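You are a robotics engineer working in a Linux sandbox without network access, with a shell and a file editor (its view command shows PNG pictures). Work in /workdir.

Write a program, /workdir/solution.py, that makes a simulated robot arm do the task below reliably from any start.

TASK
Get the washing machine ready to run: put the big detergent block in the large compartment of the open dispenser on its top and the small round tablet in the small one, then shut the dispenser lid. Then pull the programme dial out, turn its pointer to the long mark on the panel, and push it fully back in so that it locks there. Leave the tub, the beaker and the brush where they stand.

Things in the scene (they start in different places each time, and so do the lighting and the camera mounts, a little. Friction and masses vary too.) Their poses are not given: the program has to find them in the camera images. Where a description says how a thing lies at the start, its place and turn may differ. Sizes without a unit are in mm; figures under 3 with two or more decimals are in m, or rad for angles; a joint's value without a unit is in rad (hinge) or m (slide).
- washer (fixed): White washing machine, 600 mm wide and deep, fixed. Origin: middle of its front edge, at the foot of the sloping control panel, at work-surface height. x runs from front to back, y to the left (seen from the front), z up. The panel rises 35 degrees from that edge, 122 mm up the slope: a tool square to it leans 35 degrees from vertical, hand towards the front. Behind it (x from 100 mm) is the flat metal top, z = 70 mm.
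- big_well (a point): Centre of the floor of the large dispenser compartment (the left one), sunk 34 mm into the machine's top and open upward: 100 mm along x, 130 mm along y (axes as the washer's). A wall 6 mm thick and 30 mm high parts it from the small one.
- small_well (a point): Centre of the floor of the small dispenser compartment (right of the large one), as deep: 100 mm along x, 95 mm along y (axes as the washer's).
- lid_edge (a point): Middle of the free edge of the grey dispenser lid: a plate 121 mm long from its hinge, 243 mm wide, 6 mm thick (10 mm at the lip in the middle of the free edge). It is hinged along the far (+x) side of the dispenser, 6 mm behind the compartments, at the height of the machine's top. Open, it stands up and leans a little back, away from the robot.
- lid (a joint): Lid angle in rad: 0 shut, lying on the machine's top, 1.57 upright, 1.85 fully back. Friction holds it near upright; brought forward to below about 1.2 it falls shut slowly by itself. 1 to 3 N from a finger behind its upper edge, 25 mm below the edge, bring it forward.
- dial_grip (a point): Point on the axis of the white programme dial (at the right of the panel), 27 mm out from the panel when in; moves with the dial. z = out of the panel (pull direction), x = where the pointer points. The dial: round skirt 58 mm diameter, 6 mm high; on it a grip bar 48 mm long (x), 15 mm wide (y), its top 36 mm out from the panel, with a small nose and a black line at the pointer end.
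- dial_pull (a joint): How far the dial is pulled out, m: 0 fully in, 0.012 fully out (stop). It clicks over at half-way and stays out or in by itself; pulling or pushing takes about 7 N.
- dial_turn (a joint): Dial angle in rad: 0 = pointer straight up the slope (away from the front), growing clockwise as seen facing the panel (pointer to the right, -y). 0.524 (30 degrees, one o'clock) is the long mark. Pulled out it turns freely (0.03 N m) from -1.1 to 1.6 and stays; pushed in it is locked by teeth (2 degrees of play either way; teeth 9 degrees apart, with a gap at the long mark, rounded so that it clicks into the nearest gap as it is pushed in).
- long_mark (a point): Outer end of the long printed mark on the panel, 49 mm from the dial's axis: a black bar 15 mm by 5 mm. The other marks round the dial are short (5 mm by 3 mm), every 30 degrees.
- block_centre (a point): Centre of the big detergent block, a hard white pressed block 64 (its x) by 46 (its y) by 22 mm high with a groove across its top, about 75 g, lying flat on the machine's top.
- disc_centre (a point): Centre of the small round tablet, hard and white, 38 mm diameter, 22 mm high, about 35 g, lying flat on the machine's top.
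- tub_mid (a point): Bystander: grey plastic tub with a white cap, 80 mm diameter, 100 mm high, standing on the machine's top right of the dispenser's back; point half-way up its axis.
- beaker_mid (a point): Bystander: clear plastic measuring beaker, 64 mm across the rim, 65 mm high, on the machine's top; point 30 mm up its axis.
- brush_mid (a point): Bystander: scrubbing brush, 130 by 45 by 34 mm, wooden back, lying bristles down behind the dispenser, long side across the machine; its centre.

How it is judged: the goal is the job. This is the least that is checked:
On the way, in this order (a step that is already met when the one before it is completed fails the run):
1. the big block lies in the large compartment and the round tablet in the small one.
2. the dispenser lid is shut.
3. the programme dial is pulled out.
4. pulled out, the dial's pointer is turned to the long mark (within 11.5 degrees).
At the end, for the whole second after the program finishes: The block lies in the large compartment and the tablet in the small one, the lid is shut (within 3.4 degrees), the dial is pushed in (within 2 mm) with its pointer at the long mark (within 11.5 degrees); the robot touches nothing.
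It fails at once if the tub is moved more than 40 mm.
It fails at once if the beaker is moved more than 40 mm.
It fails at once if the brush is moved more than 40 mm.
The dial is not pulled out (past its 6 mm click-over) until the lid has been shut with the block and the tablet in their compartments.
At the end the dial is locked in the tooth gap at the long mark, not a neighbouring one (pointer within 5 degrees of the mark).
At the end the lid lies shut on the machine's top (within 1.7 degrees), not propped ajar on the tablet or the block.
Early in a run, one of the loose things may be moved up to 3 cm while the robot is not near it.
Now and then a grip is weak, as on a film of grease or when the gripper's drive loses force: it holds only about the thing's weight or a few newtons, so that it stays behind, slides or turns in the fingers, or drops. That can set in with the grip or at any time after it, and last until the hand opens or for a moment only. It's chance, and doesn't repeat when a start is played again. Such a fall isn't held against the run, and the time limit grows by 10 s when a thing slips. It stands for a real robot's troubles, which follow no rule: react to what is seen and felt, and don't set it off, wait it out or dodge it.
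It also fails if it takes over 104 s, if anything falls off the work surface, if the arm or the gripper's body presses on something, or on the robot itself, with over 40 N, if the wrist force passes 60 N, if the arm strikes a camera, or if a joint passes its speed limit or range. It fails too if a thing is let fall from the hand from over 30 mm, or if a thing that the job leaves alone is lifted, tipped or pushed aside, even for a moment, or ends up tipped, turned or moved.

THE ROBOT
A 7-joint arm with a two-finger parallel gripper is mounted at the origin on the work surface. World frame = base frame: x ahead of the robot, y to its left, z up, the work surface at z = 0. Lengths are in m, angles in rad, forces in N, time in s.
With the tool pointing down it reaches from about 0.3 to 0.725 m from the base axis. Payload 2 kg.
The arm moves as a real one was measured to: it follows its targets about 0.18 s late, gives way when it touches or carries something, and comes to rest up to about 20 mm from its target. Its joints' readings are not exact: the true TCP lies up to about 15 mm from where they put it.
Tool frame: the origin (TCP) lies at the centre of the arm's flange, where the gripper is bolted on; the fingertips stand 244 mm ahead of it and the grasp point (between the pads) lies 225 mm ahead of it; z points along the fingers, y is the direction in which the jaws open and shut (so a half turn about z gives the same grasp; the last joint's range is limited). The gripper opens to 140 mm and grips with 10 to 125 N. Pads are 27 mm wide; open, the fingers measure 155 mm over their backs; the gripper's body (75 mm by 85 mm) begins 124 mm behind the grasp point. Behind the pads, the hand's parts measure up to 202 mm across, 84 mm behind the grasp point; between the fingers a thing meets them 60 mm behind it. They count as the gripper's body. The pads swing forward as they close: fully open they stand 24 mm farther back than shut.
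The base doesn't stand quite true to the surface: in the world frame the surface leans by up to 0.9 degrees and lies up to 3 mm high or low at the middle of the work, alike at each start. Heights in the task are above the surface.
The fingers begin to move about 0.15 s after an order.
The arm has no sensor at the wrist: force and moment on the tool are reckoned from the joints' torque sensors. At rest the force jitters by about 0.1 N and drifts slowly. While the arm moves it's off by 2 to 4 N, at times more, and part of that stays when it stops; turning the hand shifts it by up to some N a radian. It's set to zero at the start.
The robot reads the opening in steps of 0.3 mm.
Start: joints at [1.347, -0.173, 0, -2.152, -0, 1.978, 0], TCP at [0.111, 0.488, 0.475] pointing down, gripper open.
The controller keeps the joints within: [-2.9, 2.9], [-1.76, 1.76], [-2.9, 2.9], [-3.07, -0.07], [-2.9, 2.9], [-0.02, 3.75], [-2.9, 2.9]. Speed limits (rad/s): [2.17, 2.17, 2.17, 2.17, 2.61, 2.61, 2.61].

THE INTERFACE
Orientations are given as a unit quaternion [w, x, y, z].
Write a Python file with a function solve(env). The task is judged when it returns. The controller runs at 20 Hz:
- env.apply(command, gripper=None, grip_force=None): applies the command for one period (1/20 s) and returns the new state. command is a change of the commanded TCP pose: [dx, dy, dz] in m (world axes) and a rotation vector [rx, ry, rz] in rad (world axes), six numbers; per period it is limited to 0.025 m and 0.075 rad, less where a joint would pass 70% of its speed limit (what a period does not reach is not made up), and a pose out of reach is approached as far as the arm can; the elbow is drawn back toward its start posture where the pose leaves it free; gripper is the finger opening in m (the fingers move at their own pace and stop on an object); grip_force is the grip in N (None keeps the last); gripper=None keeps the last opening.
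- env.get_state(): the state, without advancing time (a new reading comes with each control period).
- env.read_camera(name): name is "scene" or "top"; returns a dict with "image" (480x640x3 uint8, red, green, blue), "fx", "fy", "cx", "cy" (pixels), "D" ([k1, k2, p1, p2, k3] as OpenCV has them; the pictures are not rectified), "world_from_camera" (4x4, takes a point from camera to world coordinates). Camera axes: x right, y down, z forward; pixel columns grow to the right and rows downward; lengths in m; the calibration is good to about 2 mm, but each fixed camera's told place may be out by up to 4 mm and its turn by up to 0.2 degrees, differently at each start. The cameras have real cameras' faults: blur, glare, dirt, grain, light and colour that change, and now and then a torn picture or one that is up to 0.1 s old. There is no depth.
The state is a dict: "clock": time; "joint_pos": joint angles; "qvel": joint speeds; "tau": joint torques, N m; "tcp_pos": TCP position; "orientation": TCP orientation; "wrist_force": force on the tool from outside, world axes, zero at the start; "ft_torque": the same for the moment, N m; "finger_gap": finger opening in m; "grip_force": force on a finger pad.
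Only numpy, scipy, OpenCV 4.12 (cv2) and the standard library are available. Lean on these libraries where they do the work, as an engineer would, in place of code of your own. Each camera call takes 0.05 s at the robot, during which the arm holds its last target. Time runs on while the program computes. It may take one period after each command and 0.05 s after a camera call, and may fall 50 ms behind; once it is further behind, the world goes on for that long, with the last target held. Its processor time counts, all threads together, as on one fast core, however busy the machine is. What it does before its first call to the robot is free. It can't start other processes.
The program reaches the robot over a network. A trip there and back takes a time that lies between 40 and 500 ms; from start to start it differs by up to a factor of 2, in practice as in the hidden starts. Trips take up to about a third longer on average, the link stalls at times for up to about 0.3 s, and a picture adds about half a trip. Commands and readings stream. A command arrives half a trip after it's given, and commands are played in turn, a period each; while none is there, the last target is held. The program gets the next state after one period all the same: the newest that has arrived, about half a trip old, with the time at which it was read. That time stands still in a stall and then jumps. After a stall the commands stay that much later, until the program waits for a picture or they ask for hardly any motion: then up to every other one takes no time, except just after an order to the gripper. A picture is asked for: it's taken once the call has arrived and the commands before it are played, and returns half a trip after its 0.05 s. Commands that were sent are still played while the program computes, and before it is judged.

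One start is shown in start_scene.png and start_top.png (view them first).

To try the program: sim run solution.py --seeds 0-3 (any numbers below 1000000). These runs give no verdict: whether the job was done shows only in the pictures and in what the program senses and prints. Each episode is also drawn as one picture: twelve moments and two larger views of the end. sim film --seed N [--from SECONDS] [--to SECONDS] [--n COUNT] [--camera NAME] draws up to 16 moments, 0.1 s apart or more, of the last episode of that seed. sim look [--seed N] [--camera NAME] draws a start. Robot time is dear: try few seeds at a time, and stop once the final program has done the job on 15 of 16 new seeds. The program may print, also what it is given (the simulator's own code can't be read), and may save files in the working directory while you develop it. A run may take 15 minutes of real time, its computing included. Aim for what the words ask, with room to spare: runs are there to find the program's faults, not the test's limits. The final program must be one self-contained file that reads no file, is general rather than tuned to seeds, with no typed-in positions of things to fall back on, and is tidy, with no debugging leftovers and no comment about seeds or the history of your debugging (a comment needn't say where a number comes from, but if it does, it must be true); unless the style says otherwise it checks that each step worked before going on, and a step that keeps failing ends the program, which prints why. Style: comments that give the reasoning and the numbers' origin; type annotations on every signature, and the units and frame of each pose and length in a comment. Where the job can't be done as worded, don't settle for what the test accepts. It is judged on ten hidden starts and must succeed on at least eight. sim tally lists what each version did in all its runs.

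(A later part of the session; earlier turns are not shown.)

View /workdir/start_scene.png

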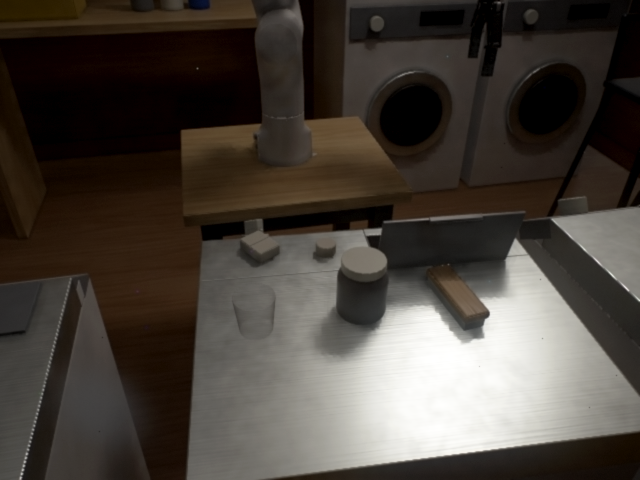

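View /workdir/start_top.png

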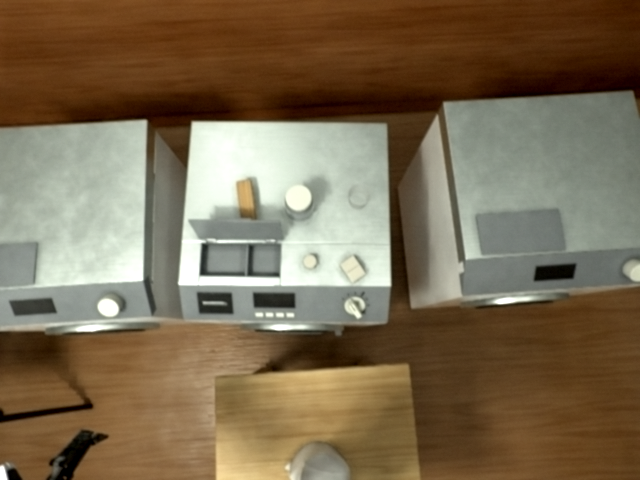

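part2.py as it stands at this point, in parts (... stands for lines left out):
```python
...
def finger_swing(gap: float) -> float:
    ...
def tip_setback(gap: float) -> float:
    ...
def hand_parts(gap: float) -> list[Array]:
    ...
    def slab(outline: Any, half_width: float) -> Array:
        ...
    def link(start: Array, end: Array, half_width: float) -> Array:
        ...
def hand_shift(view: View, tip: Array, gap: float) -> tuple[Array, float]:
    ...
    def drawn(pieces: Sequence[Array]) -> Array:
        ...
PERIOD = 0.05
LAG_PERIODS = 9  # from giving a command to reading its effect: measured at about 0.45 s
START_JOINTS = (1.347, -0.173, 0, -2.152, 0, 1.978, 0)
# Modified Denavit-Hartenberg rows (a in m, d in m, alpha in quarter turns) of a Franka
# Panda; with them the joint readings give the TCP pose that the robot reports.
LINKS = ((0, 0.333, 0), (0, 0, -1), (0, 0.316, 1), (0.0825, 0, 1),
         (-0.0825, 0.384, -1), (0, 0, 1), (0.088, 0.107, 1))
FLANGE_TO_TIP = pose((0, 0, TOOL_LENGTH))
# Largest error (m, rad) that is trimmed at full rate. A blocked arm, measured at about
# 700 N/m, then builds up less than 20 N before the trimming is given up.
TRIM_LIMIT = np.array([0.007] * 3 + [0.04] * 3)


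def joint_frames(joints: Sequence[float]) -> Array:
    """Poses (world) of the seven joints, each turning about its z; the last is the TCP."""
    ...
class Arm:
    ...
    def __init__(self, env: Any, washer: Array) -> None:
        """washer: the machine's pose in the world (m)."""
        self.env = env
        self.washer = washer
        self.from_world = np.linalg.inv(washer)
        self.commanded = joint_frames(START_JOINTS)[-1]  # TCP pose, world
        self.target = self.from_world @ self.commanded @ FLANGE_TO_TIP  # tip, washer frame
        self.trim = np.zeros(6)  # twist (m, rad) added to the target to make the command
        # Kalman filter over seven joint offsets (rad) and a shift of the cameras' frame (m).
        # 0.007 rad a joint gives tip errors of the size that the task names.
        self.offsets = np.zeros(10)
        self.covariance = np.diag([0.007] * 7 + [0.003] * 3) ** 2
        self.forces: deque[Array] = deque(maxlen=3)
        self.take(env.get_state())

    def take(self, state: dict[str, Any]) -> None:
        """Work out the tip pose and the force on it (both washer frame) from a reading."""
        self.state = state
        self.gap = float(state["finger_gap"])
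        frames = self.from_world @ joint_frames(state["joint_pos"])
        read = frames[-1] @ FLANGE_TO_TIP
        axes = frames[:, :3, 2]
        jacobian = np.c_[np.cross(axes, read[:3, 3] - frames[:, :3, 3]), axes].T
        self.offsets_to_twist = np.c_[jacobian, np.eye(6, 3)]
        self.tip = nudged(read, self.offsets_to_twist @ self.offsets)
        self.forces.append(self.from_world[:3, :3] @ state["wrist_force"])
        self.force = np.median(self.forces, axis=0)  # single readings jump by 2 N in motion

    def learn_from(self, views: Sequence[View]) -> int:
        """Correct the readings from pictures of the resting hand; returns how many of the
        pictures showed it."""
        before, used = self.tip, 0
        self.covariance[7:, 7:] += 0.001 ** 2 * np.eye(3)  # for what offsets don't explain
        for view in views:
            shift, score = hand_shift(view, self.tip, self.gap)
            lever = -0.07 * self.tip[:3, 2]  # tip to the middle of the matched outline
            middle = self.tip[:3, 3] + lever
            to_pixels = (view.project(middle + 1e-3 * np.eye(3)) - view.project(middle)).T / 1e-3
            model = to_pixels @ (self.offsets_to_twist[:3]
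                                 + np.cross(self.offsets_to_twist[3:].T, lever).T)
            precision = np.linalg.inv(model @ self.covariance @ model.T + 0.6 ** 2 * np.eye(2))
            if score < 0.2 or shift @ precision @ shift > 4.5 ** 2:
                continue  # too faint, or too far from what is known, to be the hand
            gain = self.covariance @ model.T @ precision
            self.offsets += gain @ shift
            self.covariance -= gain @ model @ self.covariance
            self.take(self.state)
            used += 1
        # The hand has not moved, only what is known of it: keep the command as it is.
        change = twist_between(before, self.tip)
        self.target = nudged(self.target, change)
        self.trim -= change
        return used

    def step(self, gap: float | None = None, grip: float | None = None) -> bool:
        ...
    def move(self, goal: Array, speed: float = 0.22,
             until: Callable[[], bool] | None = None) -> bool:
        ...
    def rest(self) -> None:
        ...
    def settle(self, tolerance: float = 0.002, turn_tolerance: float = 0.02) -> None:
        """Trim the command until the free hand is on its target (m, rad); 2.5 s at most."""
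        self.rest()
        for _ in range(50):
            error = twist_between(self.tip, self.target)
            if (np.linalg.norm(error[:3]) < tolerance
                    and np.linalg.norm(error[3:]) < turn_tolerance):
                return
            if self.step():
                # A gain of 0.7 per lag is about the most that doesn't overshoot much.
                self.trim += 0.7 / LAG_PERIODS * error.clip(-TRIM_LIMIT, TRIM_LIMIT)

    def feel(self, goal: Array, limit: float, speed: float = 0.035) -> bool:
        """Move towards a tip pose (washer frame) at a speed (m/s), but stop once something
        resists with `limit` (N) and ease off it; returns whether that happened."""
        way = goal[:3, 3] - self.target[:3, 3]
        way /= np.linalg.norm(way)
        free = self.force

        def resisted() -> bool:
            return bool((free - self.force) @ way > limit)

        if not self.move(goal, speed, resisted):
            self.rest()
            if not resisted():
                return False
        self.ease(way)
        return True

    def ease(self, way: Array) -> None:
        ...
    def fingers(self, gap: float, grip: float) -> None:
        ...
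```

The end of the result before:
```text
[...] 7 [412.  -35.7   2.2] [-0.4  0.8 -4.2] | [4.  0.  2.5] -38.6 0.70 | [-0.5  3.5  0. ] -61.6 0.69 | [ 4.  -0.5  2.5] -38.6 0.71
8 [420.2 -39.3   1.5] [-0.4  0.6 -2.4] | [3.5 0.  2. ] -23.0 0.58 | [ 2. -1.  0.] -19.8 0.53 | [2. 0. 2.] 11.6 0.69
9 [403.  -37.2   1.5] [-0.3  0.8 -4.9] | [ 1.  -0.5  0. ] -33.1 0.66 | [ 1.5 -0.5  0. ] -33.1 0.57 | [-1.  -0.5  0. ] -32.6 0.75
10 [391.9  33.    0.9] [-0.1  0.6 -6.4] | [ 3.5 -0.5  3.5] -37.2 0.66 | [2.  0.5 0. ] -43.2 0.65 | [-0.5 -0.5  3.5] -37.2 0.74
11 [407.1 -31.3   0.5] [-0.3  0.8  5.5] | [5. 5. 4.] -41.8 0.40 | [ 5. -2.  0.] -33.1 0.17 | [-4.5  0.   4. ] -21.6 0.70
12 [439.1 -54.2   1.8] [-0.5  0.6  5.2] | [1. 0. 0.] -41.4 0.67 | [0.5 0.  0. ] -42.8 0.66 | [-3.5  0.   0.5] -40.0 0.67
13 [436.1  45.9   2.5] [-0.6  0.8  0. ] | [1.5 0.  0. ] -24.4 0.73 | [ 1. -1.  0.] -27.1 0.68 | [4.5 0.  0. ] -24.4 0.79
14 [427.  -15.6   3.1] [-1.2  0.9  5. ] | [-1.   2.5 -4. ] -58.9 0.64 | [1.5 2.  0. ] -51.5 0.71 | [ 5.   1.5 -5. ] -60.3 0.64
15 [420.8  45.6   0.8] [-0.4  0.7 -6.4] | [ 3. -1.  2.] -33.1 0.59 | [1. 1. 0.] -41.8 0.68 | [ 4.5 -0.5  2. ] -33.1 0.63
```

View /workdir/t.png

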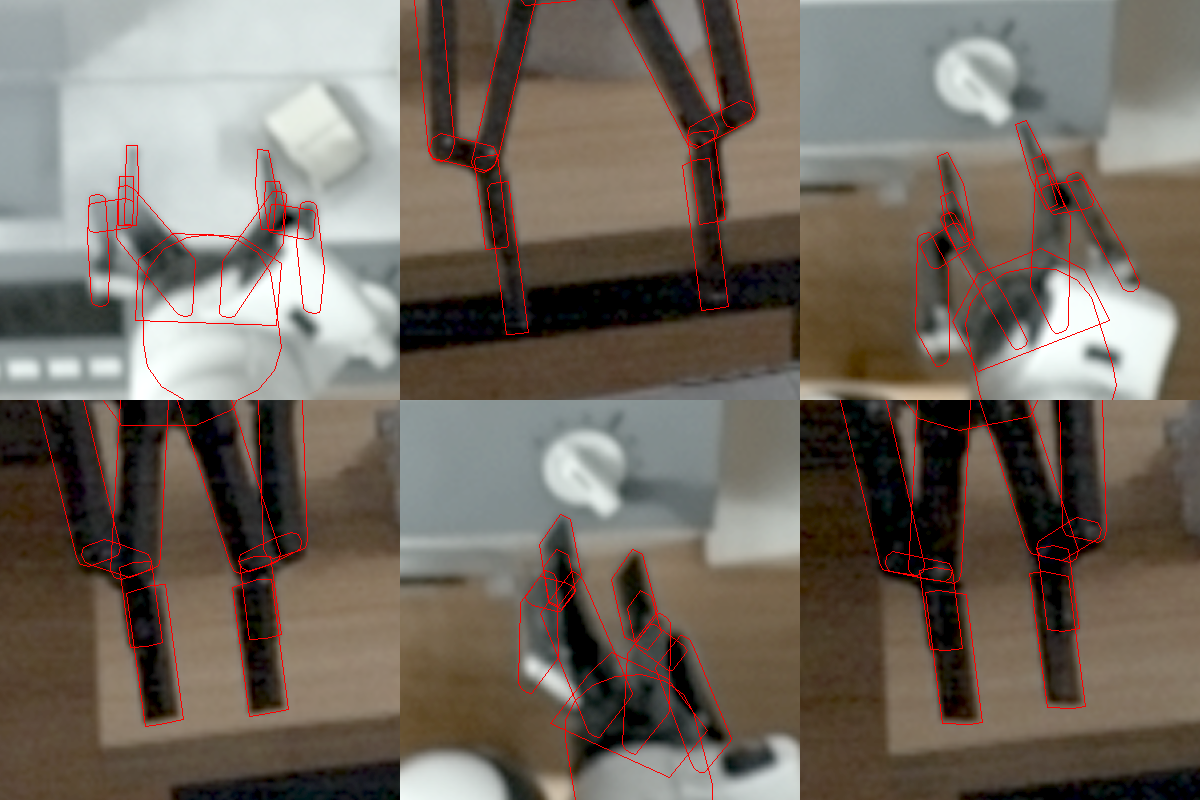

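```bash
cd /workdir; python3 - <<'E'
s=open('part2.py').read()
def rep(a,b):
    global s
    assert s.count(a)==1,a
    s=s.replace(a,b)
rep('''        # Kalman filter over seven joint offsets (rad) and a shift of the cameras' frame (m).
        # 0.007 rad a joint gives tip errors of the size that the task names.
        self.offsets = np.zeros(10)
        self.covariance = np.diag([0.007] * 7 + [0.003] * 3) ** 2
''','''        # Kalman filter over a shift of the cameras' frame (m), seven lasting joint offsets
        # and seven that hold only near the present posture (rad). The spreads give tip
        # errors of the size that the task names.
        self.offsets = np.zeros(17)
        self.prior = np.diag([0.002] * 3 + [0.006] * 7 + [0.003] * 7) ** 2
        self.covariance = self.prior.copy()
''')
rep('np.c_[jacobian, np.eye(6, 3)]','np.c_[np.eye(6, 3), jacobian, jacobian]')
rep('''        self.covariance[7:, 7:] += 0.001 ** 2 * np.eye(3)  # for what offsets don't explain
''','''        kept = np.r_[np.ones(10), np.full(7, 0.6)]  # the posture has changed since last time
        self.offsets *= kept
        self.covariance = self.prior + np.outer(kept, kept) * (self.covariance - self.prior)
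        self.take(self.state)
''')
rep('score < 0.2 or','score < 0.3 or')
open('part2.py','w').write(s)
E
cat > part3.py <<'E'
# ---------------------------------------------------------------------------------------
# The job
# ---------------------------------------------------------------------------------------
CAMERAS = ("top", "scene")
GRIP = 40.0  # N: friction then holds several times the dial's 7 N, the largest load
LOOK_GAP = 0.080  # m: open this far, each finger's links stand out in the pictures
TABLET_LEAN = 0.2  # rad: tips the hand's wide parts away from the lid, tub and beaker
DIAL_LEAN = 0.4  # rad: square to the panel, the elbow can meet its limit of -3.07
GRASP_HEIGHT = 0.007  # m, fingertips over the ground: 3 mm for the lean and 4 mm for error
CLEAR_Z = TOP_Z + 0.050  # m, washer frame: fingertips this high pass over the tablets
BAR_WIDTH = 0.015  # m, the dial's grip bar
CLEAR_SCORE = 0.33  # in sample pictures, clutter rarely matched an edge model any better


def hand_pose(xyz: Sequence[float], yaw: float = 0.0, lean: float = 0.0) -> Array:
    """Tip pose at xyz (m) pointing down, jaws across the heading `yaw` (rad), with the
    wrist leaning back from that heading by `lean` (rad)."""
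    return pose(xyz, "ZYX", (yaw, -lean, np.pi))


def distance_to_box(points: Array, frame: Array, half_size: Sequence[float]) -> float:
    """Least distance (m) from points to a box centred on a frame; negative inside it."""
    beyond = np.abs(transform(np.linalg.inv(frame), points)) - half_size
    return float((np.linalg.norm(beyond.clip(0), axis=1) + beyond.max(1).clip(None, 0)).min())


@dataclass
class Tablet:
    """The detergent block or the round tablet."""

    name: str
    edges: Edges
    size: tuple[float, float]  # m along its own x and y
    well_y: Span  # m, washer frame: the compartment it belongs in
    seen: Match | None = None  # washer frame

    @property
    def is_round(self) -> bool:
        return self.size[0] == self.size[1]

    @property
    def frame(self) -> Array:
        """Pose (m, washer frame) of the middle of its underside."""
        return pose(self.seen.xyz, "Z", self.seen.yaw)

    @property
    def loaded(self) -> bool:
        """Whether it was last seen on the floor of its own compartment."""
        _, y, z = self.seen.xyz
        return bool(z < TOP_Z and self.well_y[0] < y < self.well_y[1])

    def find_within(self, views: Sequence[View], x: Span, y: Span, z: float) -> Match:
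        """Its best fit, lying flat at height z, with its centre in the spans (m)."""
        yaw = (0, 0) if self.is_round else (-np.pi / 2, np.pi / 2)
        return find(views, self.edges, x, y, (z, z), yaw)

    def find_on_top(self, views: Sequence[View]) -> Match:
        """Its best fit on the part of the top that lies right of the dispenser."""
        return self.find_within(views, (TOP_X[0], 0.30), (TOP_Y[0], DISPENSER_Y[0]), TOP_Z)

    def find_in_well(self, top: View, well_y: Span) -> Match | None:
        """Where it lies in a compartment, if it does; only the top camera sees in."""
        inset = np.array([1, -1]) * (min(self.size) / 2 - 0.002)
        match = self.find_within([top], WELL_X + inset, well_y + inset, FLOOR_Z)
        # Walls and shadows make edges too, but only a tablet is lighter than the grey
        # floor nearly all the way round (it may lie against the light rim on one side).
        rim = self.edges.points[self.edges.points[:, 2] == 0] + (0, 0, TABLET_HEIGHT)
        frame = pose(match.xyz, "Z", match.yaw)
        inner, outer = sample(top.grey, top.project(transform(
            frame, np.array([rim * (0.6, 0.6, 1), rim * (1.3, 1.3, 1)]))))
        lighter = np.mean(inner > 1.08 * outer)
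        return match if match.score > CLEAR_SCORE and lighter > 0.7 else None

    def follow(self, views: Sequence[View]) -> bool:
        """Look for it round its last place; returns whether it has clearly been moved."""
        (x, y, z), yaw = self.seen.xyz, self.seen.yaw
        reach = np.array([-0.04, 0.04])  # it may be pushed 3 cm
        match = self.find_within(views, x + reach, y + reach, z)
        stayed = edge_scores(views, self.edges, np.eye(4), self.seen.xyz[None], yaw)[0]
        moved = (match.score > max(CLEAR_SCORE, stayed + 0.15)
                 and np.linalg.norm(match.xyz - self.seen.xyz) > 0.005)
        if moved:
            self.seen = match
        return bool(moved)

    def hide_in(self, views: Sequence[View]) -> None:
        """Keep its edges from being taken for something else's."""
        for view in views:
            view.ignore(transform(self.frame, self.edges.points * (1.1, 1.1, 1)))


class Job:
    """The task's steps, each checked before the next begins."""

    def __init__(self, env: Any) -> None:
        self.env = env
        shots = [self.picture(name, 3) for name in CAMERAS]
        washer, camera_poses = locate_washer(shots)
        self.camera_poses = dict(zip(CAMERAS, camera_poses))  # washer frame
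        self.arm = Arm(env, washer)
        views = [View(shot, place) for shot, place in zip(shots, camera_poses)]
        self.lid_angle = find(views, LID_EDGES, yaw=(1.2, 1.85), frame=HINGE).yaw
        self.dial = self.find_dial(views)
        self.tub = self.find_tub(views)
        self.tablets = (Tablet("block", BLOCK_EDGES, (0.064, 0.046), BIG_WELL_Y),
                        Tablet("round tablet", DISC_EDGES, (0.038, 0.038), SMALL_WELL_Y))
        self.hide_tub(views)
        for tablet in self.tablets:
            tablet.seen = tablet.find_on_top(views)
            tablet.hide_in(views)
        self.beaker = find(views, BEAKER_EDGES, (0.25, 0.5), (-0.28, 0), (TOP_Z, TOP_Z))

    # ----- seeing ----------------------------------------------------------------------
    def picture(self, camera: str, count: int) -> dict[str, Any]:
        """The median of some pictures, which thins out grain and outvotes a torn one."""
        shots = [self.env.read_camera(camera) for _ in range(count)]
        return {**shots[0], "image": np.median([shot["image"] for shot in shots], axis=0)}

    def look(self, cameras: Sequence[str] = CAMERAS, count: int = 1) -> list[View]:
        """Fresh views in the washer frame, and the arm's reading to go with them."""
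        shots = [self.picture(name, count) for name in cameras]
        self.arm.take(self.env.get_state())
        return [View(shot, self.camera_poses[name]) for shot, name in zip(shots, cameras)]

    @staticmethod
    def find_tub(views: Sequence[View]) -> Match:
        """The tub's foot (m, washer frame), behind and right of the dispenser."""
        return find(views, TUB_EDGES, (0.24, 0.5), (-0.25, 0.05), (TOP_Z, TOP_Z))

    @staticmethod
    def find_dial(views: Sequence[View]) -> Match:
        """The dial in the dial frame: z is its pull (m), yaw is minus its turn (rad)."""
        play = (-0.003, 0.003)  # about how well the machine has been located
        return find(views, DIAL_EDGES, play, play, (play[0], DIAL_TRAVEL + play[1]),
                    (-1.6, 1.1), DIAL)

    def hide_tub(self, views: Sequence[View]) -> None:
        """Keep the tub's edges, and its white cap, from being taken for a tablet."""
        shell = circle(TUB_RADIUS + 0.002, 0, 16) + circle(TUB_RADIUS, TUB_HEIGHT, 16)
        for view in views:
            view.ignore(shell.points + self.tub.xyz)

    def calibrate_hand(self) -> None:
        """Show the hand to both cameras. The scene camera alone cannot tell how far away
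        it is, and the top one sees past the wrist only when the tool leans well over."""
        arm = self.arm
        arm.step(LOOK_GAP, GRIP)
        arm.move(hand_pose((0.08, 0.20, 0.24), 0.3, 0.3), 0.3)  # round the open lid's corner
        for lean in (0.70, 0.80):
            arm.move(hand_pose((0.17, -0.05, 0.16), 0, lean))
            arm.rest()
            views = self.look()
            if arm.learn_from(views[::-1]) == len(views):
                break
        self.tub = self.find_tub(views)
        self.hide_tub(views)
        for tablet in self.tablets:
            tablet.follow(views)

    def survey(self) -> None:
        """Draw the hand back out of the top camera's way and find both tablets anew."""
        arm = self.arm
        arm.move(hand_pose((0.06, arm.target[1, 3], 0.16), 0, 0.3))
        arm.rest()
        for count in (1, 3):
            views = self.look(count=count)
            self.hide_tub(views)
            missing = [tablet.name for tablet in self.tablets if not self.refind(tablet, views)]
            if not missing:
                return
        raise StepFailed(f"the {missing[0]} is not lying flat on the top or in a compartment")

    @staticmethod
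    def refind(tablet: Tablet, views: Sequence[View]) -> bool:
        """Look for a tablet wherever it may have been put or dropped."""
        match = (tablet.find_in_well(views[0], tablet.well_y)
                 or tablet.find_in_well(views[0], DISPENSER_Y)
                 or tablet.find_on_top(views))
        # A faint match will do if it is just where the tablet was seen before.
        if match.score < CLEAR_SCORE and np.linalg.norm(match.xyz - tablet.seen.xyz) > 0.005:
            return False
        tablet.seen = match
        tablet.hide_in(views)
        return True

    # ----- the tablets -----------------------------------------------------------------
    def load_dispenser(self) -> None:
        """Move each tablet until the camera has seen both lying in their compartments."""
        for _ in range(6):
            tablet = next(tablet for tablet in self.tablets if not tablet.loaded)
            if not (self.pick(tablet) and self.place(tablet)):
                print(f"The {tablet.name} did not get to its compartment; looking for it.")
            self.survey()
            if all(tablet.loaded for tablet in self.tablets):
                return
        raise StepFailed("the tablets could not be brought into their compartments")

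    def clearance(self, tablet: Tablet, tip: Array, gap: float) -> float:
        """Room (m) between the tablet's neighbours and a hand that is to take it at this
        tip pose (washer frame) and opening (m)."""
        # Each piece's corners, and the points midway between them.
        points = transform(tip, np.vstack(
            [((part + part[:, None]) / 2).reshape(-1, 3) for part in hand_parts(gap)]))
        lid = HINGE @ pose(angles=self.lid_angle) @ pose((LID_LENGTH / 2, 0.003, 0))
        other = next(other for other in self.tablets if other is not tablet)
        rooms = [distance_to_box(points, lid, (LID_LENGTH / 2, 0.005, LID_WIDTH / 2)),
                 distance_to_box(points, other.frame, (*np.divide(other.size, 2), TABLET_HEIGHT))]
        for thing, radius, height in ((self.tub, TUB_RADIUS, TUB_HEIGHT),
                                      (self.beaker, BEAKER_RADIUS, BEAKER_HEIGHT)):
            x, y, z = (points - thing.xyz).T
            # Bystanders must not even be touched, so they get 5 mm extra.
            rooms.append(np.maximum(np.hypot(x, y) - radius, z - height).min() - 0.005)
        sunk = points[points[:, 2] < TOP_Z, :2]
        if len(sunk):  # taking a dropped tablet out of a compartment
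            well_y = SMALL_WELL_Y if tip[1, 3] < SMALL_WELL_Y[1] else BIG_WELL_Y
            low, high = np.transpose([WELL_X, well_y])
            rooms.append(min((sunk - low).min(), (high - sunk).min()))
        return min(rooms)

    def plan_grasp(self, tablet: Tablet) -> tuple[Array, float, float]:
        """The roomiest grasp: tip pose (washer frame), opening and gripped width (m)."""
        if tablet.is_round:
            ways = [(yaw, tablet.size[0]) for yaw in np.radians(np.arange(-75, 76, 15))]
        else:
            ways = [(tablet.seen.yaw + quarter * np.pi / 2, tablet.size[1 - quarter % 2])
                    for quarter in (-1, 0, 1)]
        plans = []
        for yaw, width in ways:
            if abs(yaw) > np.pi / 2:
                continue
            # The tool's axis passes through the tablet 14 mm up, mid-way up the gripped part.
            sink = 0.014 - GRASP_HEIGHT + tip_setback(width)
            tip = hand_pose(tablet.seen.xyz + (0, 0, 0.014), yaw, TABLET_LEAN) @ pose((0, 0, sink))
            for margin in (0.016, 0.012, 0.008, 0.005):
                room = min(margin, self.clearance(tablet, tip, width + 2 * margin))
                # Given equal room: the narrower side, and less turning.
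                merit = room - 0.2 * width - 0.002 * abs(yaw)
                plans.append((merit, tip, width + 2 * margin, width))
        return max(plans, key=lambda plan: plan[0])[1:]

    def rise(self, z: float = CLEAR_Z, speed: float = 0.15) -> None:
        """Move the fingertips straight up to a height (m, washer frame)."""
        self.arm.move(shifted(self.arm.target, (0, 0, z - self.arm.target[2, 3])), speed)

    def pick(self, tablet: Tablet) -> bool:
        """Close the fingers on a tablet; returns whether they found its width."""
        arm = self.arm
        for _ in range(3):
            grasp, opening, width = self.plan_grasp(tablet)
            hover = shifted(grasp, (0, 0, CLEAR_Z - grasp[2, 3]))
            arm.step(opening, GRIP)
            arm.move(hover)
            arm.settle(0.004)
            views = self.look(["scene"])
            arm.learn_from(views)
            self.hide_tub(views)
            if tablet.seen.xyz[2] < TOP_Z or not tablet.follow(views):
                break
        arm.move(shifted(grasp, (0, 0, TOP_Z + 0.032 - grasp[2, 3])))
        arm.settle()
        if arm.feel(grasp, 5.0):
            if arm.tip[2, 3] > grasp[2, 3] + 0.009:  # on top of something, not on the ground
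                self.rise()
                return False
            self.rise(arm.tip[2, 3] + 0.008)  # the pads come forward as they close
        arm.fingers(0, GRIP)
        if abs(arm.gap - width) < 0.005:
            return True
        arm.fingers(opening, GRIP)
        self.rise()
        return False

    def place(self, tablet: Tablet) -> bool:
        """Set the held tablet down in its compartment; returns whether it got there."""
        arm = self.arm
        width = arm.gap
        held_at = arm.tip[2, 3] - tablet.seen.xyz[2]  # m from its underside up to the tip

        def lost() -> bool:
            return arm.gap < width - 0.006

        # Carried low, a tablet that slips out lands flat; it goes higher only to pass
        # over the other one.
        other = next(other for other in self.tablets if other is not tablet)
        in_the_way = not other.loaded and other.seen.xyz[1] > tablet.seen.xyz[1] - 0.075
        carry_z = TOP_Z + held_at + 0.016 + TABLET_HEIGHT * in_the_way
        x, y = np.mean(WELL_X), np.mean(tablet.well_y)
        self.rise(carry_z + 0.006)  # friction leaves a rising arm some 6 mm short
        # The hand turns square to the dispenser before it comes alongside the open lid.
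        squared = hand_pose((x, max(arm.target[1, 3], -0.08), carry_z + 0.006), 0, TABLET_LEAN)
        over_well = hand_pose((x, y, TOP_Z + held_at + 0.018), 0, TABLET_LEAN)
        on_floor = hand_pose((x, y, FLOOR_Z + held_at - 0.004), 0, TABLET_LEAN)
        if not (arm.move(squared, 0.15, lost) or arm.move(over_well, 0.15, lost)):
            arm.settle(0.003)
        if lost():
            self.rise()
            return False
        arm.feel(on_floor, 4.0, 0.045)
        arm.fingers(width + 0.014, GRIP)
        self.rise()
        return True

    # ----- the lid ---------------------------------------------------------------------
    def shut_lid(self) -> None:
        """Draw the lid forward with the shut fingers until it falls, and see it lie shut."""
        arm = self.arm
        lean = 0.25  # upright, the tool would be at the end of the arm's reach back there
        hinge_x, y = HINGE[0, 3], HINGE[1, 3] - 0.02
        for _ in range(3):
            edge_x = hinge_x - LID_LENGTH * np.cos(self.lid_angle)
            edge_z = TOP_Z + LID_LENGTH * np.sin(self.lid_angle)
            z = edge_z - 0.028
            behind = edge_x + 0.045  # half a pad, the lean, the lip and 15 mm to spare
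            arm.step(0, GRIP)
            arm.move(hand_pose((hinge_x - 0.06, y, edge_z + 0.035), 0, lean))
            arm.move(hand_pose((behind, y, edge_z + 0.03), 0, lean))
            arm.move(hand_pose((behind, y, z), 0, lean), 0.12)
            arm.settle(0.005, 0.05)
            free = arm.force
            # At the stroke's end the lid is at 0.85 rad, well past the 1.2 where it falls.
            stroke_end = hinge_x - (z - TOP_Z) / np.tan(0.85) + 0.02
            arm.move(hand_pose((stroke_end, y, z), 0, lean), 0.08,
                     lambda: np.linalg.norm(arm.force - free) > 15)
            self.rise(TOP_Z + LID_LENGTH + 0.03)
            arm.step(DIAL_GAP, GRIP)
            arm.move(self.dial_standoff())
            arm.settle(0.004)
            for _ in range(4):  # it may still be falling
                if self.lid_is_shut():
                    return
                arm.rest()
            if self.lid_angle < 1.1:
                raise StepFailed(f"the lid stays ajar at {np.degrees(self.lid_angle):.0f} degrees")
        raise StepFailed("the lid could not be brought forward")

    def lid_is_shut(self) -> bool:
        """Measure the lid's angle; returns whether it lies on the machine's top."""
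        views = self.look()
        self.lid_angle = find(views, LID_EDGES, yaw=(0, 1.85), frame=HINGE).yaw
        # The open dispenser's rim looks much like the shut lid's outline, so an upright
        # lid is also sought on its own, in the scene view that shows it best.
        upright = find(views[1:], LID_EDGES, yaw=(1.1, 1.85), frame=HINGE)
        if upright.score > 0.5:
            self.lid_angle = upright.yaw
        return self.lid_angle < 0.07  # the pictures tell it to about 4 degrees

    # ----- the dial --------------------------------------------------------------------
    def dial_grip(self, turn: float, pull: float) -> Array:
        """Tip pose (washer frame) that holds the bar at a dial turn (rad) and pull (m).
        The tool leans about the jaws' axis, so the pads still lie flat on the bar."""
        centre = (*self.dial.xyz[:2] / 2, 0.027 + pull)  # between the model's and the seen
        return DIAL @ hand_pose(centre, -turn, -DIAL_LEAN) @ pose((0, 0, 0.011))

    def dial_standoff(self) -> Array:
        """Tip pose (washer frame) 55 mm short of the grip, where both cameras see the dial."""
        return self.dial_grip(-self.dial.yaw, 0.055)

    def grip_dial(self) -> tuple[float, float]:
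        """Take hold of the bar; returns the dial's turn (rad) and pull (m) as gripped."""
        arm = self.arm
        turn = -self.dial.yaw
        pull = DIAL_TRAVEL if self.dial.xyz[2] > DIAL_TRAVEL / 2 else 0.0
        arm.learn_from(self.look(["scene"]))
        # Pads that meet the bar askew stay wider apart, 5 mm for 10 degrees. Then the
        # pictures have misled, and angles to either side are tried.
        for trial in turn + np.radians([0, 20, -20, 45, -45]):
            arm.move(self.dial_grip(trial, pull + 0.025))
            arm.settle(0.003)
            if arm.feel(self.dial_grip(trial, pull), 6.0):
                arm.move(shifted(arm.target, 0.008 * DIAL[:3, 2]))
            arm.fingers(0, GRIP)
            if abs(arm.gap - BAR_WIDTH) < 0.006:
                return trial, pull
            arm.fingers(DIAL_GAP, GRIP)
        raise StepFailed("the fingers do not close squarely on the dial's bar")

    def slide_dial(self, direction: int) -> bool:
        """Pull (+1) or push (-1) the held dial to its stop; returns whether the hand went
        the dial's travel and no farther, as it would if the bar slid in the fingers."""
        arm = self.arm
        way = direction * DIAL[:3, 2]
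        start, free = arm.tip[:3, 3], arm.force

        def travel() -> float:
            return float((arm.tip[:3, 3] - start) @ way)

        def at_end() -> bool:
            load = (free - arm.force) @ way  # N; the click takes about 7
            return load > (9 if travel() > 0.008 else 22) or travel() > 0.020

        # The arm gives way, so the command must run well ahead to build up the force.
        arm.move(shifted(arm.target, 0.065 * way), 0.03, at_end)
        arm.ease(way)
        return 0.007 < travel() < 0.019

    def work_dial(self) -> None:
        """One try at pulling, turning and pushing; gives up at the first sign of a slip."""
        arm = self.arm
        turn, pull = self.grip_dial()
        if pull == 0 and not self.slide_dial(+1):
            print("The dial did not come out with the hand.")
            return
        # Turn about the dial's own axis, from wherever the hand now holds it.
        start = np.linalg.inv(DIAL) @ arm.target
        axis = pose((*self.dial.xyz[:2] / 2, 0))
        steps = int(abs(LONG_MARK - turn) / 0.6 / PERIOD) + 2  # at 0.6 rad/s
        for phase in np.linspace(0, np.pi, steps):
            spin = pose(angles=(turn - LONG_MARK) * (1 - np.cos(phase)) / 2)
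            arm.target = DIAL @ axis @ spin @ np.linalg.inv(axis) @ start
            arm.step()
        arm.settle_turn(DIAL[:3, 2])
        if abs(arm.gap - BAR_WIDTH) > 0.002:
            print("The dial did not turn with the hand.")
            return
        if not self.slide_dial(-1):
            print("The dial did not go in with the hand.")

    def set_dial(self) -> None:
        """Work the dial until the cameras show it pushed in and pointing at the long mark."""
        arm = self.arm
        for _ in range(4):
            self.work_dial()
            arm.fingers(DIAL_GAP, GRIP)
            arm.move(shifted(arm.target, 0.04 * DIAL[:3, 2]), 0.12)
            arm.move(hand_pose((0.04, -0.04, 0.15), 0, 0.2))  # out of the top camera's way
            arm.rest()
            self.dial = self.find_dial(self.look(count=2))
            # The next tooth gaps are 9 degrees away.
            if (self.dial.xyz[2] < DIAL_TRAVEL / 2
                    and abs(-self.dial.yaw - LONG_MARK) < np.radians(7)):
                return
            arm.move(self.dial_standoff())
            arm.settle(0.004)
        raise StepFailed("the dial could not be locked at the long mark")


def solve(env: Any) -> None:
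    """Do the whole job; a step that keeps failing ends it, with the reason printed."""
    try:
        job = Job(env)
        job.calibrate_hand()
        job.load_dispenser()
        job.shut_lid()
        job.set_dial()
        print("Done: dispenser loaded, lid shut, dial locked at the long mark.")
    except StepFailed as failure:
        print(f"Stopped: {failure}.")
E
python3 - <<'E'
s=open('/workdir/part3.py').read()
s=s.replace("TABLET_LEAN = 0.2 ","DIAL_GAP = 0.050  # m: 17 mm of room on each side of the dial's bar\nTABLET_LEAN = 0.2 ",1)
open('/workdir/part3.py','w').write(s)
s=open('/workdir/part2.py').read()
s=s.replace('''    def feel(self''','''    def settle_turn(self, axis: Array) -> None:
        """Like settle(), to half a degree, for a hand that is free only about a unit axis
        (washer frame)."""
        self.rest()
        for _ in range(50):
            error = twist_between(self.tip, self.target)[3:] @ axis
            if abs(error) < np.radians(0.5):
                return
            if self.step():
                self.trim[3:] += TRIM_RATE * error * axis

    def feel(self''',1).replace('''                # A gain of 0.7 per lag is about the most that doesn't overshoot much.
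                self.trim += 0.7 / LAG_PERIODS''','                self.trim += TRIM_RATE').replace('# Largest error','''TRIM_RATE = 0.7 / LAG_PERIODS  # share of the error a period; faster would overshoot
# Largest error''')
open('/workdir/part2.py','w').write(s)
E
cat > wrap.py <<'E'

import pickle,traceback
np.set_printoptions(suppress=True,linewidth=220,precision=1)
_solve=solve
_L={'steps':[],'looks':[]};_E=[None]
def _f(x):
    if isinstance(x,Match): return f'<{x.xyz*1e3} {np.degrees(x.yaw):.1f}d s{x.score:.2f}>'
    if isinstance(x,Tablet): return x.name+_f(x.seen)
    if isinstance(x,np.ndarray): return str(x[:3,3]*1e3) if x.shape==(4,4) else str(x)
    if isinstance(x,tuple): return '('+' '.join(map(_f,x))+')'
    if isinstance(x,(float,np.floating)): return f'{x:.3f}'
    return str(x) if isinstance(x,(bool,int,np.bool_)) else ''
def _tr(c,n,extra=None):
    g=getattr(c,n);st=isinstance(c.__dict__[n],staticmethod)
    def w(*a,**k):
        r=g(*a,**k);print(f"{_E[0].get_state()['clock']:5.1f} {n}",*filter(None,map(_f,a)),'->',_f(r),extra(a[0]) if extra else '');return r
    setattr(c,n,staticmethod(w) if st else w)
_H=[];_hs=hand_shift
def hand_shift(*a):
    r=_hs(*a);_H.append(_f(r));return r
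def _lf(a):
    t=' '.join(_H);_H.clear();return f'{t} off {a.offsets_to_twist@a.offsets*1e3}'
_ar=lambda a:f'tip {_f(a.tip)} err {twist_between(a.target,a.tip)*1e3} F{a.force} gap {a.gap*1e3:.1f} g{a.state["grip_force"]:.0f}'
_tr(Arm,'learn_from',_lf)
for n in('feel','fingers','settle_turn'):_tr(Arm,n,_ar)
for n in('find_dial','refind','plan_grasp'):_tr(Job,n)
_tr(Job,'slide_dial',lambda j:_f(np.linalg.inv(DIAL)@j.arm.tip)+_ar(j.arm));_tr(Job,'grip_dial',lambda j:_f(np.linalg.inv(DIAL)@j.arm.tip))
_tr(Job,'lid_is_shut',lambda j:_f(j.lid_angle));_tr(Tablet,'follow')
_tr(Job,'__init__',lambda j:_f((j.arm.washer,j.tub,j.beaker,*j.tablets)))
_st=Arm.step
def _s(a,*x,**k):
    r=_st(a,*x,**k);_L['steps'].append((a.state,a.tip,a.target,a.trim.copy(),a.force));_L['W']=a.washer;return r
Arm.step=_s
_p=Job.picture
def _pp(j,c,n):
    r=_p(j,c,n);_L['looks'].append((c,dict(r,image=r['image'].astype(np.uint8)),j.env.get_state(),j.arm.tip if hasattr(j,'arm') else None));_L['C']=getattr(j,'camera_poses',None);return r
Job.picture=_pp
def solve(env):
    _E[0]=env
    try:_solve(env)
    except Exception: print(traceback.format_exc()[-900:])
    finally:
        k=int(abs(_L['looks'][0][1]['world_from_camera'][0,3])*1e7);q=np.array([s[0]['joint_pos'] for s in _L['steps']])
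        print('key',k,'q4min %.2f q6max %.2f'%(q[:,3].min(),q[:,5].max()))
        pickle.dump(_L,open(f'/workdir/data/r_{k}.pkl','wb'))
E
cat part1.py part2.py part3.py > solution.py; cat solution.py wrap.py > dbg.py; time sim run dbg.py --seeds 0-1
```

```text
seed 0: ran (99.32 s, 0.89 s of it while the program computed)
  peaks (forces smoothed over 0.04 s; joint_speed as a share of its limit): {'wrist_N': 36.48, 'joint_speed': 0.7}
  printed:
      1.6 find_dial -> <[ 0.5 -0.5 -0. ] 41.4d s0.70> 
      1.8 __init__ ->  ([422.6 -15.    3.2] <[371. -75.  70.] 0.0d s0.85> <[ 322.5 -209.7   70. ] 0.0d s0.42> block<[ 177.5 -168.5   70. ] 33.8d s0.78> round tablet<[ 226.  -251.5   70. ] 0.0d s0.72>)
      7.4 learn_from -> 2 ([1.  3.1] 0.648) ([ 0.7 -1.6] 0.505) off [ 1.   0.9 -5.2 -3.2  6.7  2.6]
      7.5 follow block<[ 177.5 -168.5   70. ] 33.8d s0.78> -> False 
      7.5 follow round tablet<[ 226.  -251.5   70. ] 0.0d s0.72> -> False 
      7.5 plan_grasp block<[ 177.5 -168.5   70. ] 33.8d s0.78> -> ([ 178.9 -167.5   75.5] 0.078 0.046) 
     13.4 learn_from -> 1 ([ 3.4 -0.7] 0.423) off [ 3.3  5.6  0.3  0.3 -0.4  5.7]
     13.4 follow block<[ 177.5 -168.5   70. ] 33.8d s0.78> -> False 
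     18.6 feel [ 178.9 -167.5   75.5] 5.000 -> False tip [ 173.2 -169.4   80. ] err [-5.7 -1.8  4.4 10.7 14.2  5.1] F[ 1.9 -2.5  1.6] gap 78.1 g0
     19.2 fingers 0 40.000 ->  tip [ 174.1 -169.5   80.4] err [-4.8 -1.9  4.9  8.2 12.1  6. ] F[ 2.1 -1.  -0.3] gap 43.8 g42
     28.4 feel [172.  176.   42.4] 4.000 0.045 -> False tip [173.6 170.8  48.7] err [ 1.6 -5.2  6.3 11.9 15.7 -1.4] F[ 3.1 -3.9  1.9] gap 43.8 g41
     29.3 fingers 0.058 40.000 ->  tip [174.4 171.2  46.6] err [ 2.4 -4.8  4.2 11.9 12.  -0.3] F[ 2.5 -4.3 -0.1] gap 57.8 g0
     33.0 refind block<[174.  172.6  36. ] -2.0d s0.86> -> True 
     33.1 refind round tablet<[ 227. -252.   70.] 0.0d s0.71> -> True 
     33.2 plan_grasp round tablet<[ 227. -252.   70.] 0.0d s0.71> -> ([ 228.6 -252.    76.2] 0.070 0.038) 
     40.2 learn_from -> 1 ([0.1 0.1] 0.670) off [ 3.   6.4 -6.7  8.4  4.5  3.6]
     40.2 follow round tablet<[ 227. -252.   70.] 0.0d s0.71> -> False 
     45.2 feel [ 228.6 -252.    76.2] 5.000 -> False tip [ 231.6 -253.7   75.2] err [ 3.  -1.7 -1.  -0.3  1.5 -2.8] F[ 2.7 -4.9 -0.3] gap 70.0 g0
     45.9 fingers 0 40.000 ->  tip [ 232.4 -254.1   76.1] err [ 3.8 -2.1 -0.1 -1.3 -0.7 -1.9] F[ 2.8 -2.8  0.6] gap 34.9 g41
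     51.7 feel [172.   57.5  38.1] 4.000 0.045 -> False tip [164.8  56.9  44.5] err [-7.2 -0.6  6.4 -2.  -5.8 -0.2] F[ 3.8 -3.6  0.7] gap 34.9 g41
     52.4 fingers 0.049 40.000 ->  tip [165.3  56.6  44.7] err [-6.7 -0.9  6.6 -3.6 -7.3  0. ] F[ 3.2 -4.4 -1.4] gap 48.8 g0
     54.6 refind block<[174.  173.1  36. ] -2.0d s0.86> -> True 
     54.6 refind round tablet<[156.4  59.3  36. ] 0.0d s0.97> -> True 
     67.0 lid_is_shut -> True 0.023
     67.2 learn_from -> 1 ([-1.6 -0.9] 0.657) off [ 2.1  1.5 -3.5  5.3  2.1 -1.9]
     70.1 feel [  37.9 -203.1   47.1] 6.000 -> False tip [  36.8 -203.6   48.7] err [-1.1 -0.5  1.6 -2.5  1.6 -0.9] F[ 2.7 -0.6 -0.9] gap 49.9 g0
     70.8 fingers 0 40.000 ->  tip [  37.2 -203.5   49.2] err [-0.6 -0.4  2.1 -4.2  0.9  0.3] F[-3.9  1.   5.3] gap 12.8 g42
     70.8 grip_dial -> (-0.722 0.000) [-2.3 -3.5 19. ]
     73.0 slide_dial 1 -> True [-2.6 -3.2 31.2]tip [  30.  -203.2   59. ] err [-1.6 -0.1  3.  -4.3  3.6  0.6] F[-1.5  1.4  4. ] gap 12.6 g46
     76.7 settle_turn [-0.6  0.   0.8] ->  tip [  29.3 -202.    58.7] err [  -1.8   -3.9    2.9 -100.1   93.7  -61.6] F[2.3 5.6 5.1] gap 12.6 g55
    The dial did not turn with the hand.
     77.3 fingers 0.050 40.000 ->  tip [  24.2 -219.5   56.1] err [  -7.   -21.4    0.3  -95.3   97.6 -106. ] F[ 2.6 -0.8  4.5] gap 49.9 g3
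     80.5 find_dial -> <[-0.5 -0.5 12. ] -40.1d s0.67> 
     84.8 learn_from -> 1 ([-0.6 -2.3] 0.582) off [ 3.8  1.8 -0.1  5.4 -2.1 -1.7]
     89.9 feel [  30.5 -197.5   56.6] 6.000 -> False tip [  19.2 -190.7   61.5] err [-11.3   6.8   4.8 -10.3  -3.6  -4.5] F[ 1.7 -5.7 -0.4] gap 49.9 g0
     90.5 fingers 0 40.000 ->  tip [  18.1 -192.3   60.8] err [-12.4   5.2   4.2 -10.3  -3.6 -10.2] F[-2.8 -6.1  1.6] gap 12.3 g43
     90.5 grip_dial -> (0.700 0.012) [-11.3   7.7  39.4]
     92.7 settle_turn [-0.6  0.   0.8] ->  tip [  20.9 -194.3   54.5] err [ -9.2   3.8  -1.9  -4.4 -23.  -11.9] F[-1.5 -8.7 -3.8] gap 12.3 g42
    The dial did not turn with the hand.
     93.5 fingers 0.050 40.000 ->  tip [  27.7 -188.    59.2] err [ -2.4  10.2   2.9 -16.2 -32.4  13.4] F[ 2.  -5.   0.5] gap 49.9 g0
     97.8 find_dial -> <[ 2.  -0.5 -0. ] -33.2d s0.64> 
    Done: dispenser loaded, lid shut, dial locked at the long mark.
    key 3926594 q4min -2.81 q6max 3.23
seed 1: ran (114.96 s, 0.93 s of it while the program computed)
  peaks (forces smoothed over 0.04 s; joint_speed as a share of its limit): {'wrist_N': 41.87, 'joint_speed': 0.62}
  printed:
      1.3 find_dial -> <[ 3.  -0.5 -2.5] 35.9d s0.61> 
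      1.6 __init__ ->  ([430.4  67.   -1.7] <[310. -77.  70.] 0.0d s0.60> <[341.   -3.4  70. ] 0.0d s0.32> block<[ 216. -221.   70.] -24.3d s0.55> round tablet<[ 222.5 -129.5   70. ] 0.0d s0.57>)
      7.0 learn_from -> 2 ([3.4 4. ] 0.654) ([1.1 0. ] 0.620) off [-2.6  6.  -9.8  0.1 14.6  8.8]
      7.1 follow block<[ 216. -221.   70.] -24.3d s0.55> -> False 
      7.1 follow round tablet<[ 222.5 -129.5   70. ] 0.0d s0.57> -> False 
      7.1 plan_grasp block<[ 216. -221.   70.] -24.3d s0.55> -> ([ 217.6 -221.7   75.5] 0.078 0.046) 
     11.2 learn_from -> 1 ([2.3 0.1] 0.619) off [ -0.8  10.  -10.1   6.2  14.2  10.2]
     11.2 follow block<[ 216. -221.   70.] -24.3d s0.55> -> False 
     15.4 feel [ 217.6 -221.7   75.5] 5.000 -> False tip [ 216.8 -221.8   74.2] err [-0.8 -0.1 -1.4 -1.3  0.1 -0.7] F[-3.9  2.2 -1.7] gap 78.1 g0
     16.1 fingers 0 40.000 ->  tip [ 217.1 -221.7   74.6] err [-0.4  0.  -0.9 -1.5 -1.5 -0.4] F[-5.7  2.  -0.2] gap 43.8 g42
     24.2 feel [172.  176.   36.6] 4.000 0.045 -> False tip [173.1 177.8  41.5] err [ 1.1  1.8  4.9 -3.  21.4 -2.4] F[-4.2  1.2 -0.1] gap 43.8 g42
     24.8 fingers 0.058 40.000 ->  tip [173.3 176.9  40.1] err [ 1.3  0.9  3.5 -5.7 21.2 -2.5] F[-3.6  1.7 -0.2] gap 57.8 g0
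     27.2 refind block<[166.2 182.4  36. ] -2.0d s0.76> -> True 
     27.2 refind round tablet<[ 222.  -129.5   70. ] 0.0d s0.60> -> True 
     27.3 plan_grasp round tablet<[ 222.  -129.5   70. ] 0.0d s0.60> -> ([ 223.6 -129.5   76.2] 0.070 0.038) 
     32.7 learn_from -> 1 ([2.  0.4] 0.651) off [ -1.5  11.8 -10.2   5.9  14.4  12.7]
     32.7 follow round tablet<[ 222.  -129.5   70. ] 0.0d s0.60> -> False 
     37.1 feel [ 223.6 -129.5   76.2] 5.000 -> False tip [ 225.8 -130.1   75.9] err [ 2.2 -0.6 -0.3 -0.8  1.3 -1.1] F[-3.3  0.3  0.5] gap 70.0 g0
     37.8 fingers 0 40.000 ->  tip [ 226.7 -130.1   76.7] err [ 3.1 -0.6  0.5 -1.  -0.9 -0.8] F[-3.3  1.  -1.5] gap 34.9 g41
     41.8 feel [172.   57.5  38.7] 4.000 0.045 -> False tip [173.1  52.5  40.8] err [ 1.1 -5.   2.1 -8.   7.3 -2.5] F[-4.4  0.4  0.6] gap 37.7 g4
     42.5 fingers 0.049 40.000 ->  tip [173.5  51.8  40.9] err [  1.5  -5.7   2.2 -11.    6.   -2.2] F[-4.   1.3  0.2] gap 48.8 g0
     44.9 refind block<[165.2 182.4  36. ] -2.0d s0.79> -> True 
     44.9 refind round tablet<[162.1  52.7  36. ] 0.0d s0.96> -> True 
     57.6 lid_is_shut -> True 0.046
     57.8 learn_from -> 1 ([-0.9 -1.1] 0.707) off [-0.3  5.8 -5.9  2.8 11.1  8. ]
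     61.7 feel [  38.7 -202.8   47.7] 6.000 -> False tip [  34.8 -205.2   45.9] err [ -3.8  -2.5  -1.8  -6.4  26.7 -10. ] F[-2.1  1.8  1. ] gap 49.9 g0
     62.4 fingers 0 40.000 ->  tip [  36.3 -206.5   47.2] err [ -2.4  -3.8  -0.5 -14.7  25.9   0.7] F[-8.5  3.1  5.2] gap 14.0 g38
     62.4 grip_dial -> (-0.626 0.000) [-4.2 -6.5 17.9]
     64.6 slide_dial 1 -> True [-4.3 -5.9 30.3]tip [  29.  -205.9   57.4] err [-3.  -3.1  0.1 -8.5 27.1 -8.2] F[-6.7  2.   5.8] gap 12.6 g47
     67.9 settle_turn [-0.6  0.   0.8] ->  tip [  27.8 -194.5   56.8] err [-4.   3.6 -0.4 -8.8 13.3  3.7] F[-6.1  4.2  1.8] gap 12.6 g46
    The dial did not turn with the hand.
     68.7 fingers 0.050 40.000 ->  tip [  29.5 -200.9   56.2] err [ -2.3  -2.8  -0.9  -3.   13.6 -16.3] F[-4.2  1.3 -0.7] gap 49.9 g0
     72.8 find_dial -> <[ 2.5 -1.  10. ] -30.0d s0.63> 
     76.9 learn_from -> 1 ([-0.3 -0.7] 0.680) off [ 0.5  6.5 -4.7  4.9  8.7  8.7]
     79.8 feel [  31.4 -198.4   57.2] 6.000 -> False tip [  29.6 -196.6   57.3] err [-1.8  1.7  0.   3.5  1.8  3.4] F[-3.   1.8 -1.5] gap 49.9 g0
     80.5 fingers 0 40.000 ->  tip [  30.  -196.4   57.5] err [-1.4  2.   0.3  4.   1.1  2.6] F[-7.   2.8  2.8] gap 12.8 g44
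     80.5 grip_dial -> (0.523 0.012) [-3.4  3.6 29.9]
     81.0 settle_turn [-0.6  0.   0.8] ->  tip [  30.  -196.4   57.5] err [-1.4  2.   0.3  3.3  1.2  3.1] F[-7.8  3.7  2.7] gap 12.8 g44
    The dial did not turn with the hand.
     81.6 fingers 0.050 40.000 ->  tip [  30.  -196.9   57.5] err [-1.4  1.4  0.3  2.6  1.   3. ] F[-4.3  2.6 -1.3] gap 49.9 g0
     85.9 find_dial -> <[ 2.5 -1.  10. ] -30.0d s0.64> 
     87.5 learn_from -> 1 ([-0.3 -0.3] 0.662) off [ 0.3  5.9 -4.5  4.   8.8  8.1]
     92.2 feel [  31.4 -198.4   57.2] 6.000 -> False tip [  29.7 -196.8   57.3] err [-1.7  1.6  0.1  3.   1.5  3.2] F[-3.5  2.5 -0.4] gap 49.9 g0
     92.9 fingers 0 40.000 ->  tip [  30.  -196.7   57.5] err [-1.4  1.7  0.3  3.   0.9  2.7] F[-7.5  2.4  2.9] gap 12.8 g44
     92.9 grip_dial -> (0.523 0.012) [-3.4  3.3 29.9]
     93.5 settle_turn [-0.6  0.   0.8] ->  tip [  30.  -196.7   57.5] err [-1.4  1.7  0.3  2.3  1.1  3.3] F[-7.5  2.7  3.5] gap 12.8 g44
    The dial did not turn with the hand.
     94.1 fingers 0.050 40.000 ->  tip [  30.1 -197.1   57.5] err [-1.3  1.2  0.3  2.   0.7  2.9] F[-4.  -0.4 -0.3] gap 49.9 g0
     98.2 find_dial -> <[ 2.5 -1.  10. ] -30.0d s0.64> 
    101.3 learn_from -> 1 ([ 0.  -0.4] 0.665) off [ 0.4  6.2 -4.3  4.6  8.7  8.3]
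    104.7 feel [  31.4 -198.4   57.2] 6.000 -> False tip [  29.  -196.2   56.9] err [-2.4  2.2 -0.4  4.3  2.9  4. ] F[-4.2  1.5 -1.2] gap 49.9 g0
    105.4 fingers 0 40.000 ->  tip [  29.9 -196.4   57.5] err [-1.5  1.9  0.2  4.   1.5  3.1] F[-7.6  2.7  2.9] gap 12.8 g44
    105.4 grip_dial -> (0.523 0.012) [-3.6  3.6 29.9]
    105.9 settle_turn [-0.6  0.   0.8] ->  tip [  29.9 -196.4   57.4] err [-1.5  1.9  0.2  3.3  1.7  3.8] F[-8.   3.   3.2] gap 12.8 g44
    The dial did not turn with the hand.
    106.6 fingers 0.050 40.000 ->  tip [  29.9 -196.9   57.5] err [-1.5  1.4  0.3  2.9  1.2  3.2] F[-4.8  1.7 -1.8] gap 49.9 g0
    110.6 find_dial -> <[ 2.5 -1.  10. ] -28.6d s0.64> 
    Stopped: the dial could not be locked at the long mark.
    key 3942831 q4min -2.83 q6max 3.28
seed 0 drawn, picture: /workdir/pics/film_19_0.png
seed 1 drawn, picture: /workdir/pics/film_19_1.png
2 run

real	1m44.738s
user	0m0.024s
sys	0m0.004s
```

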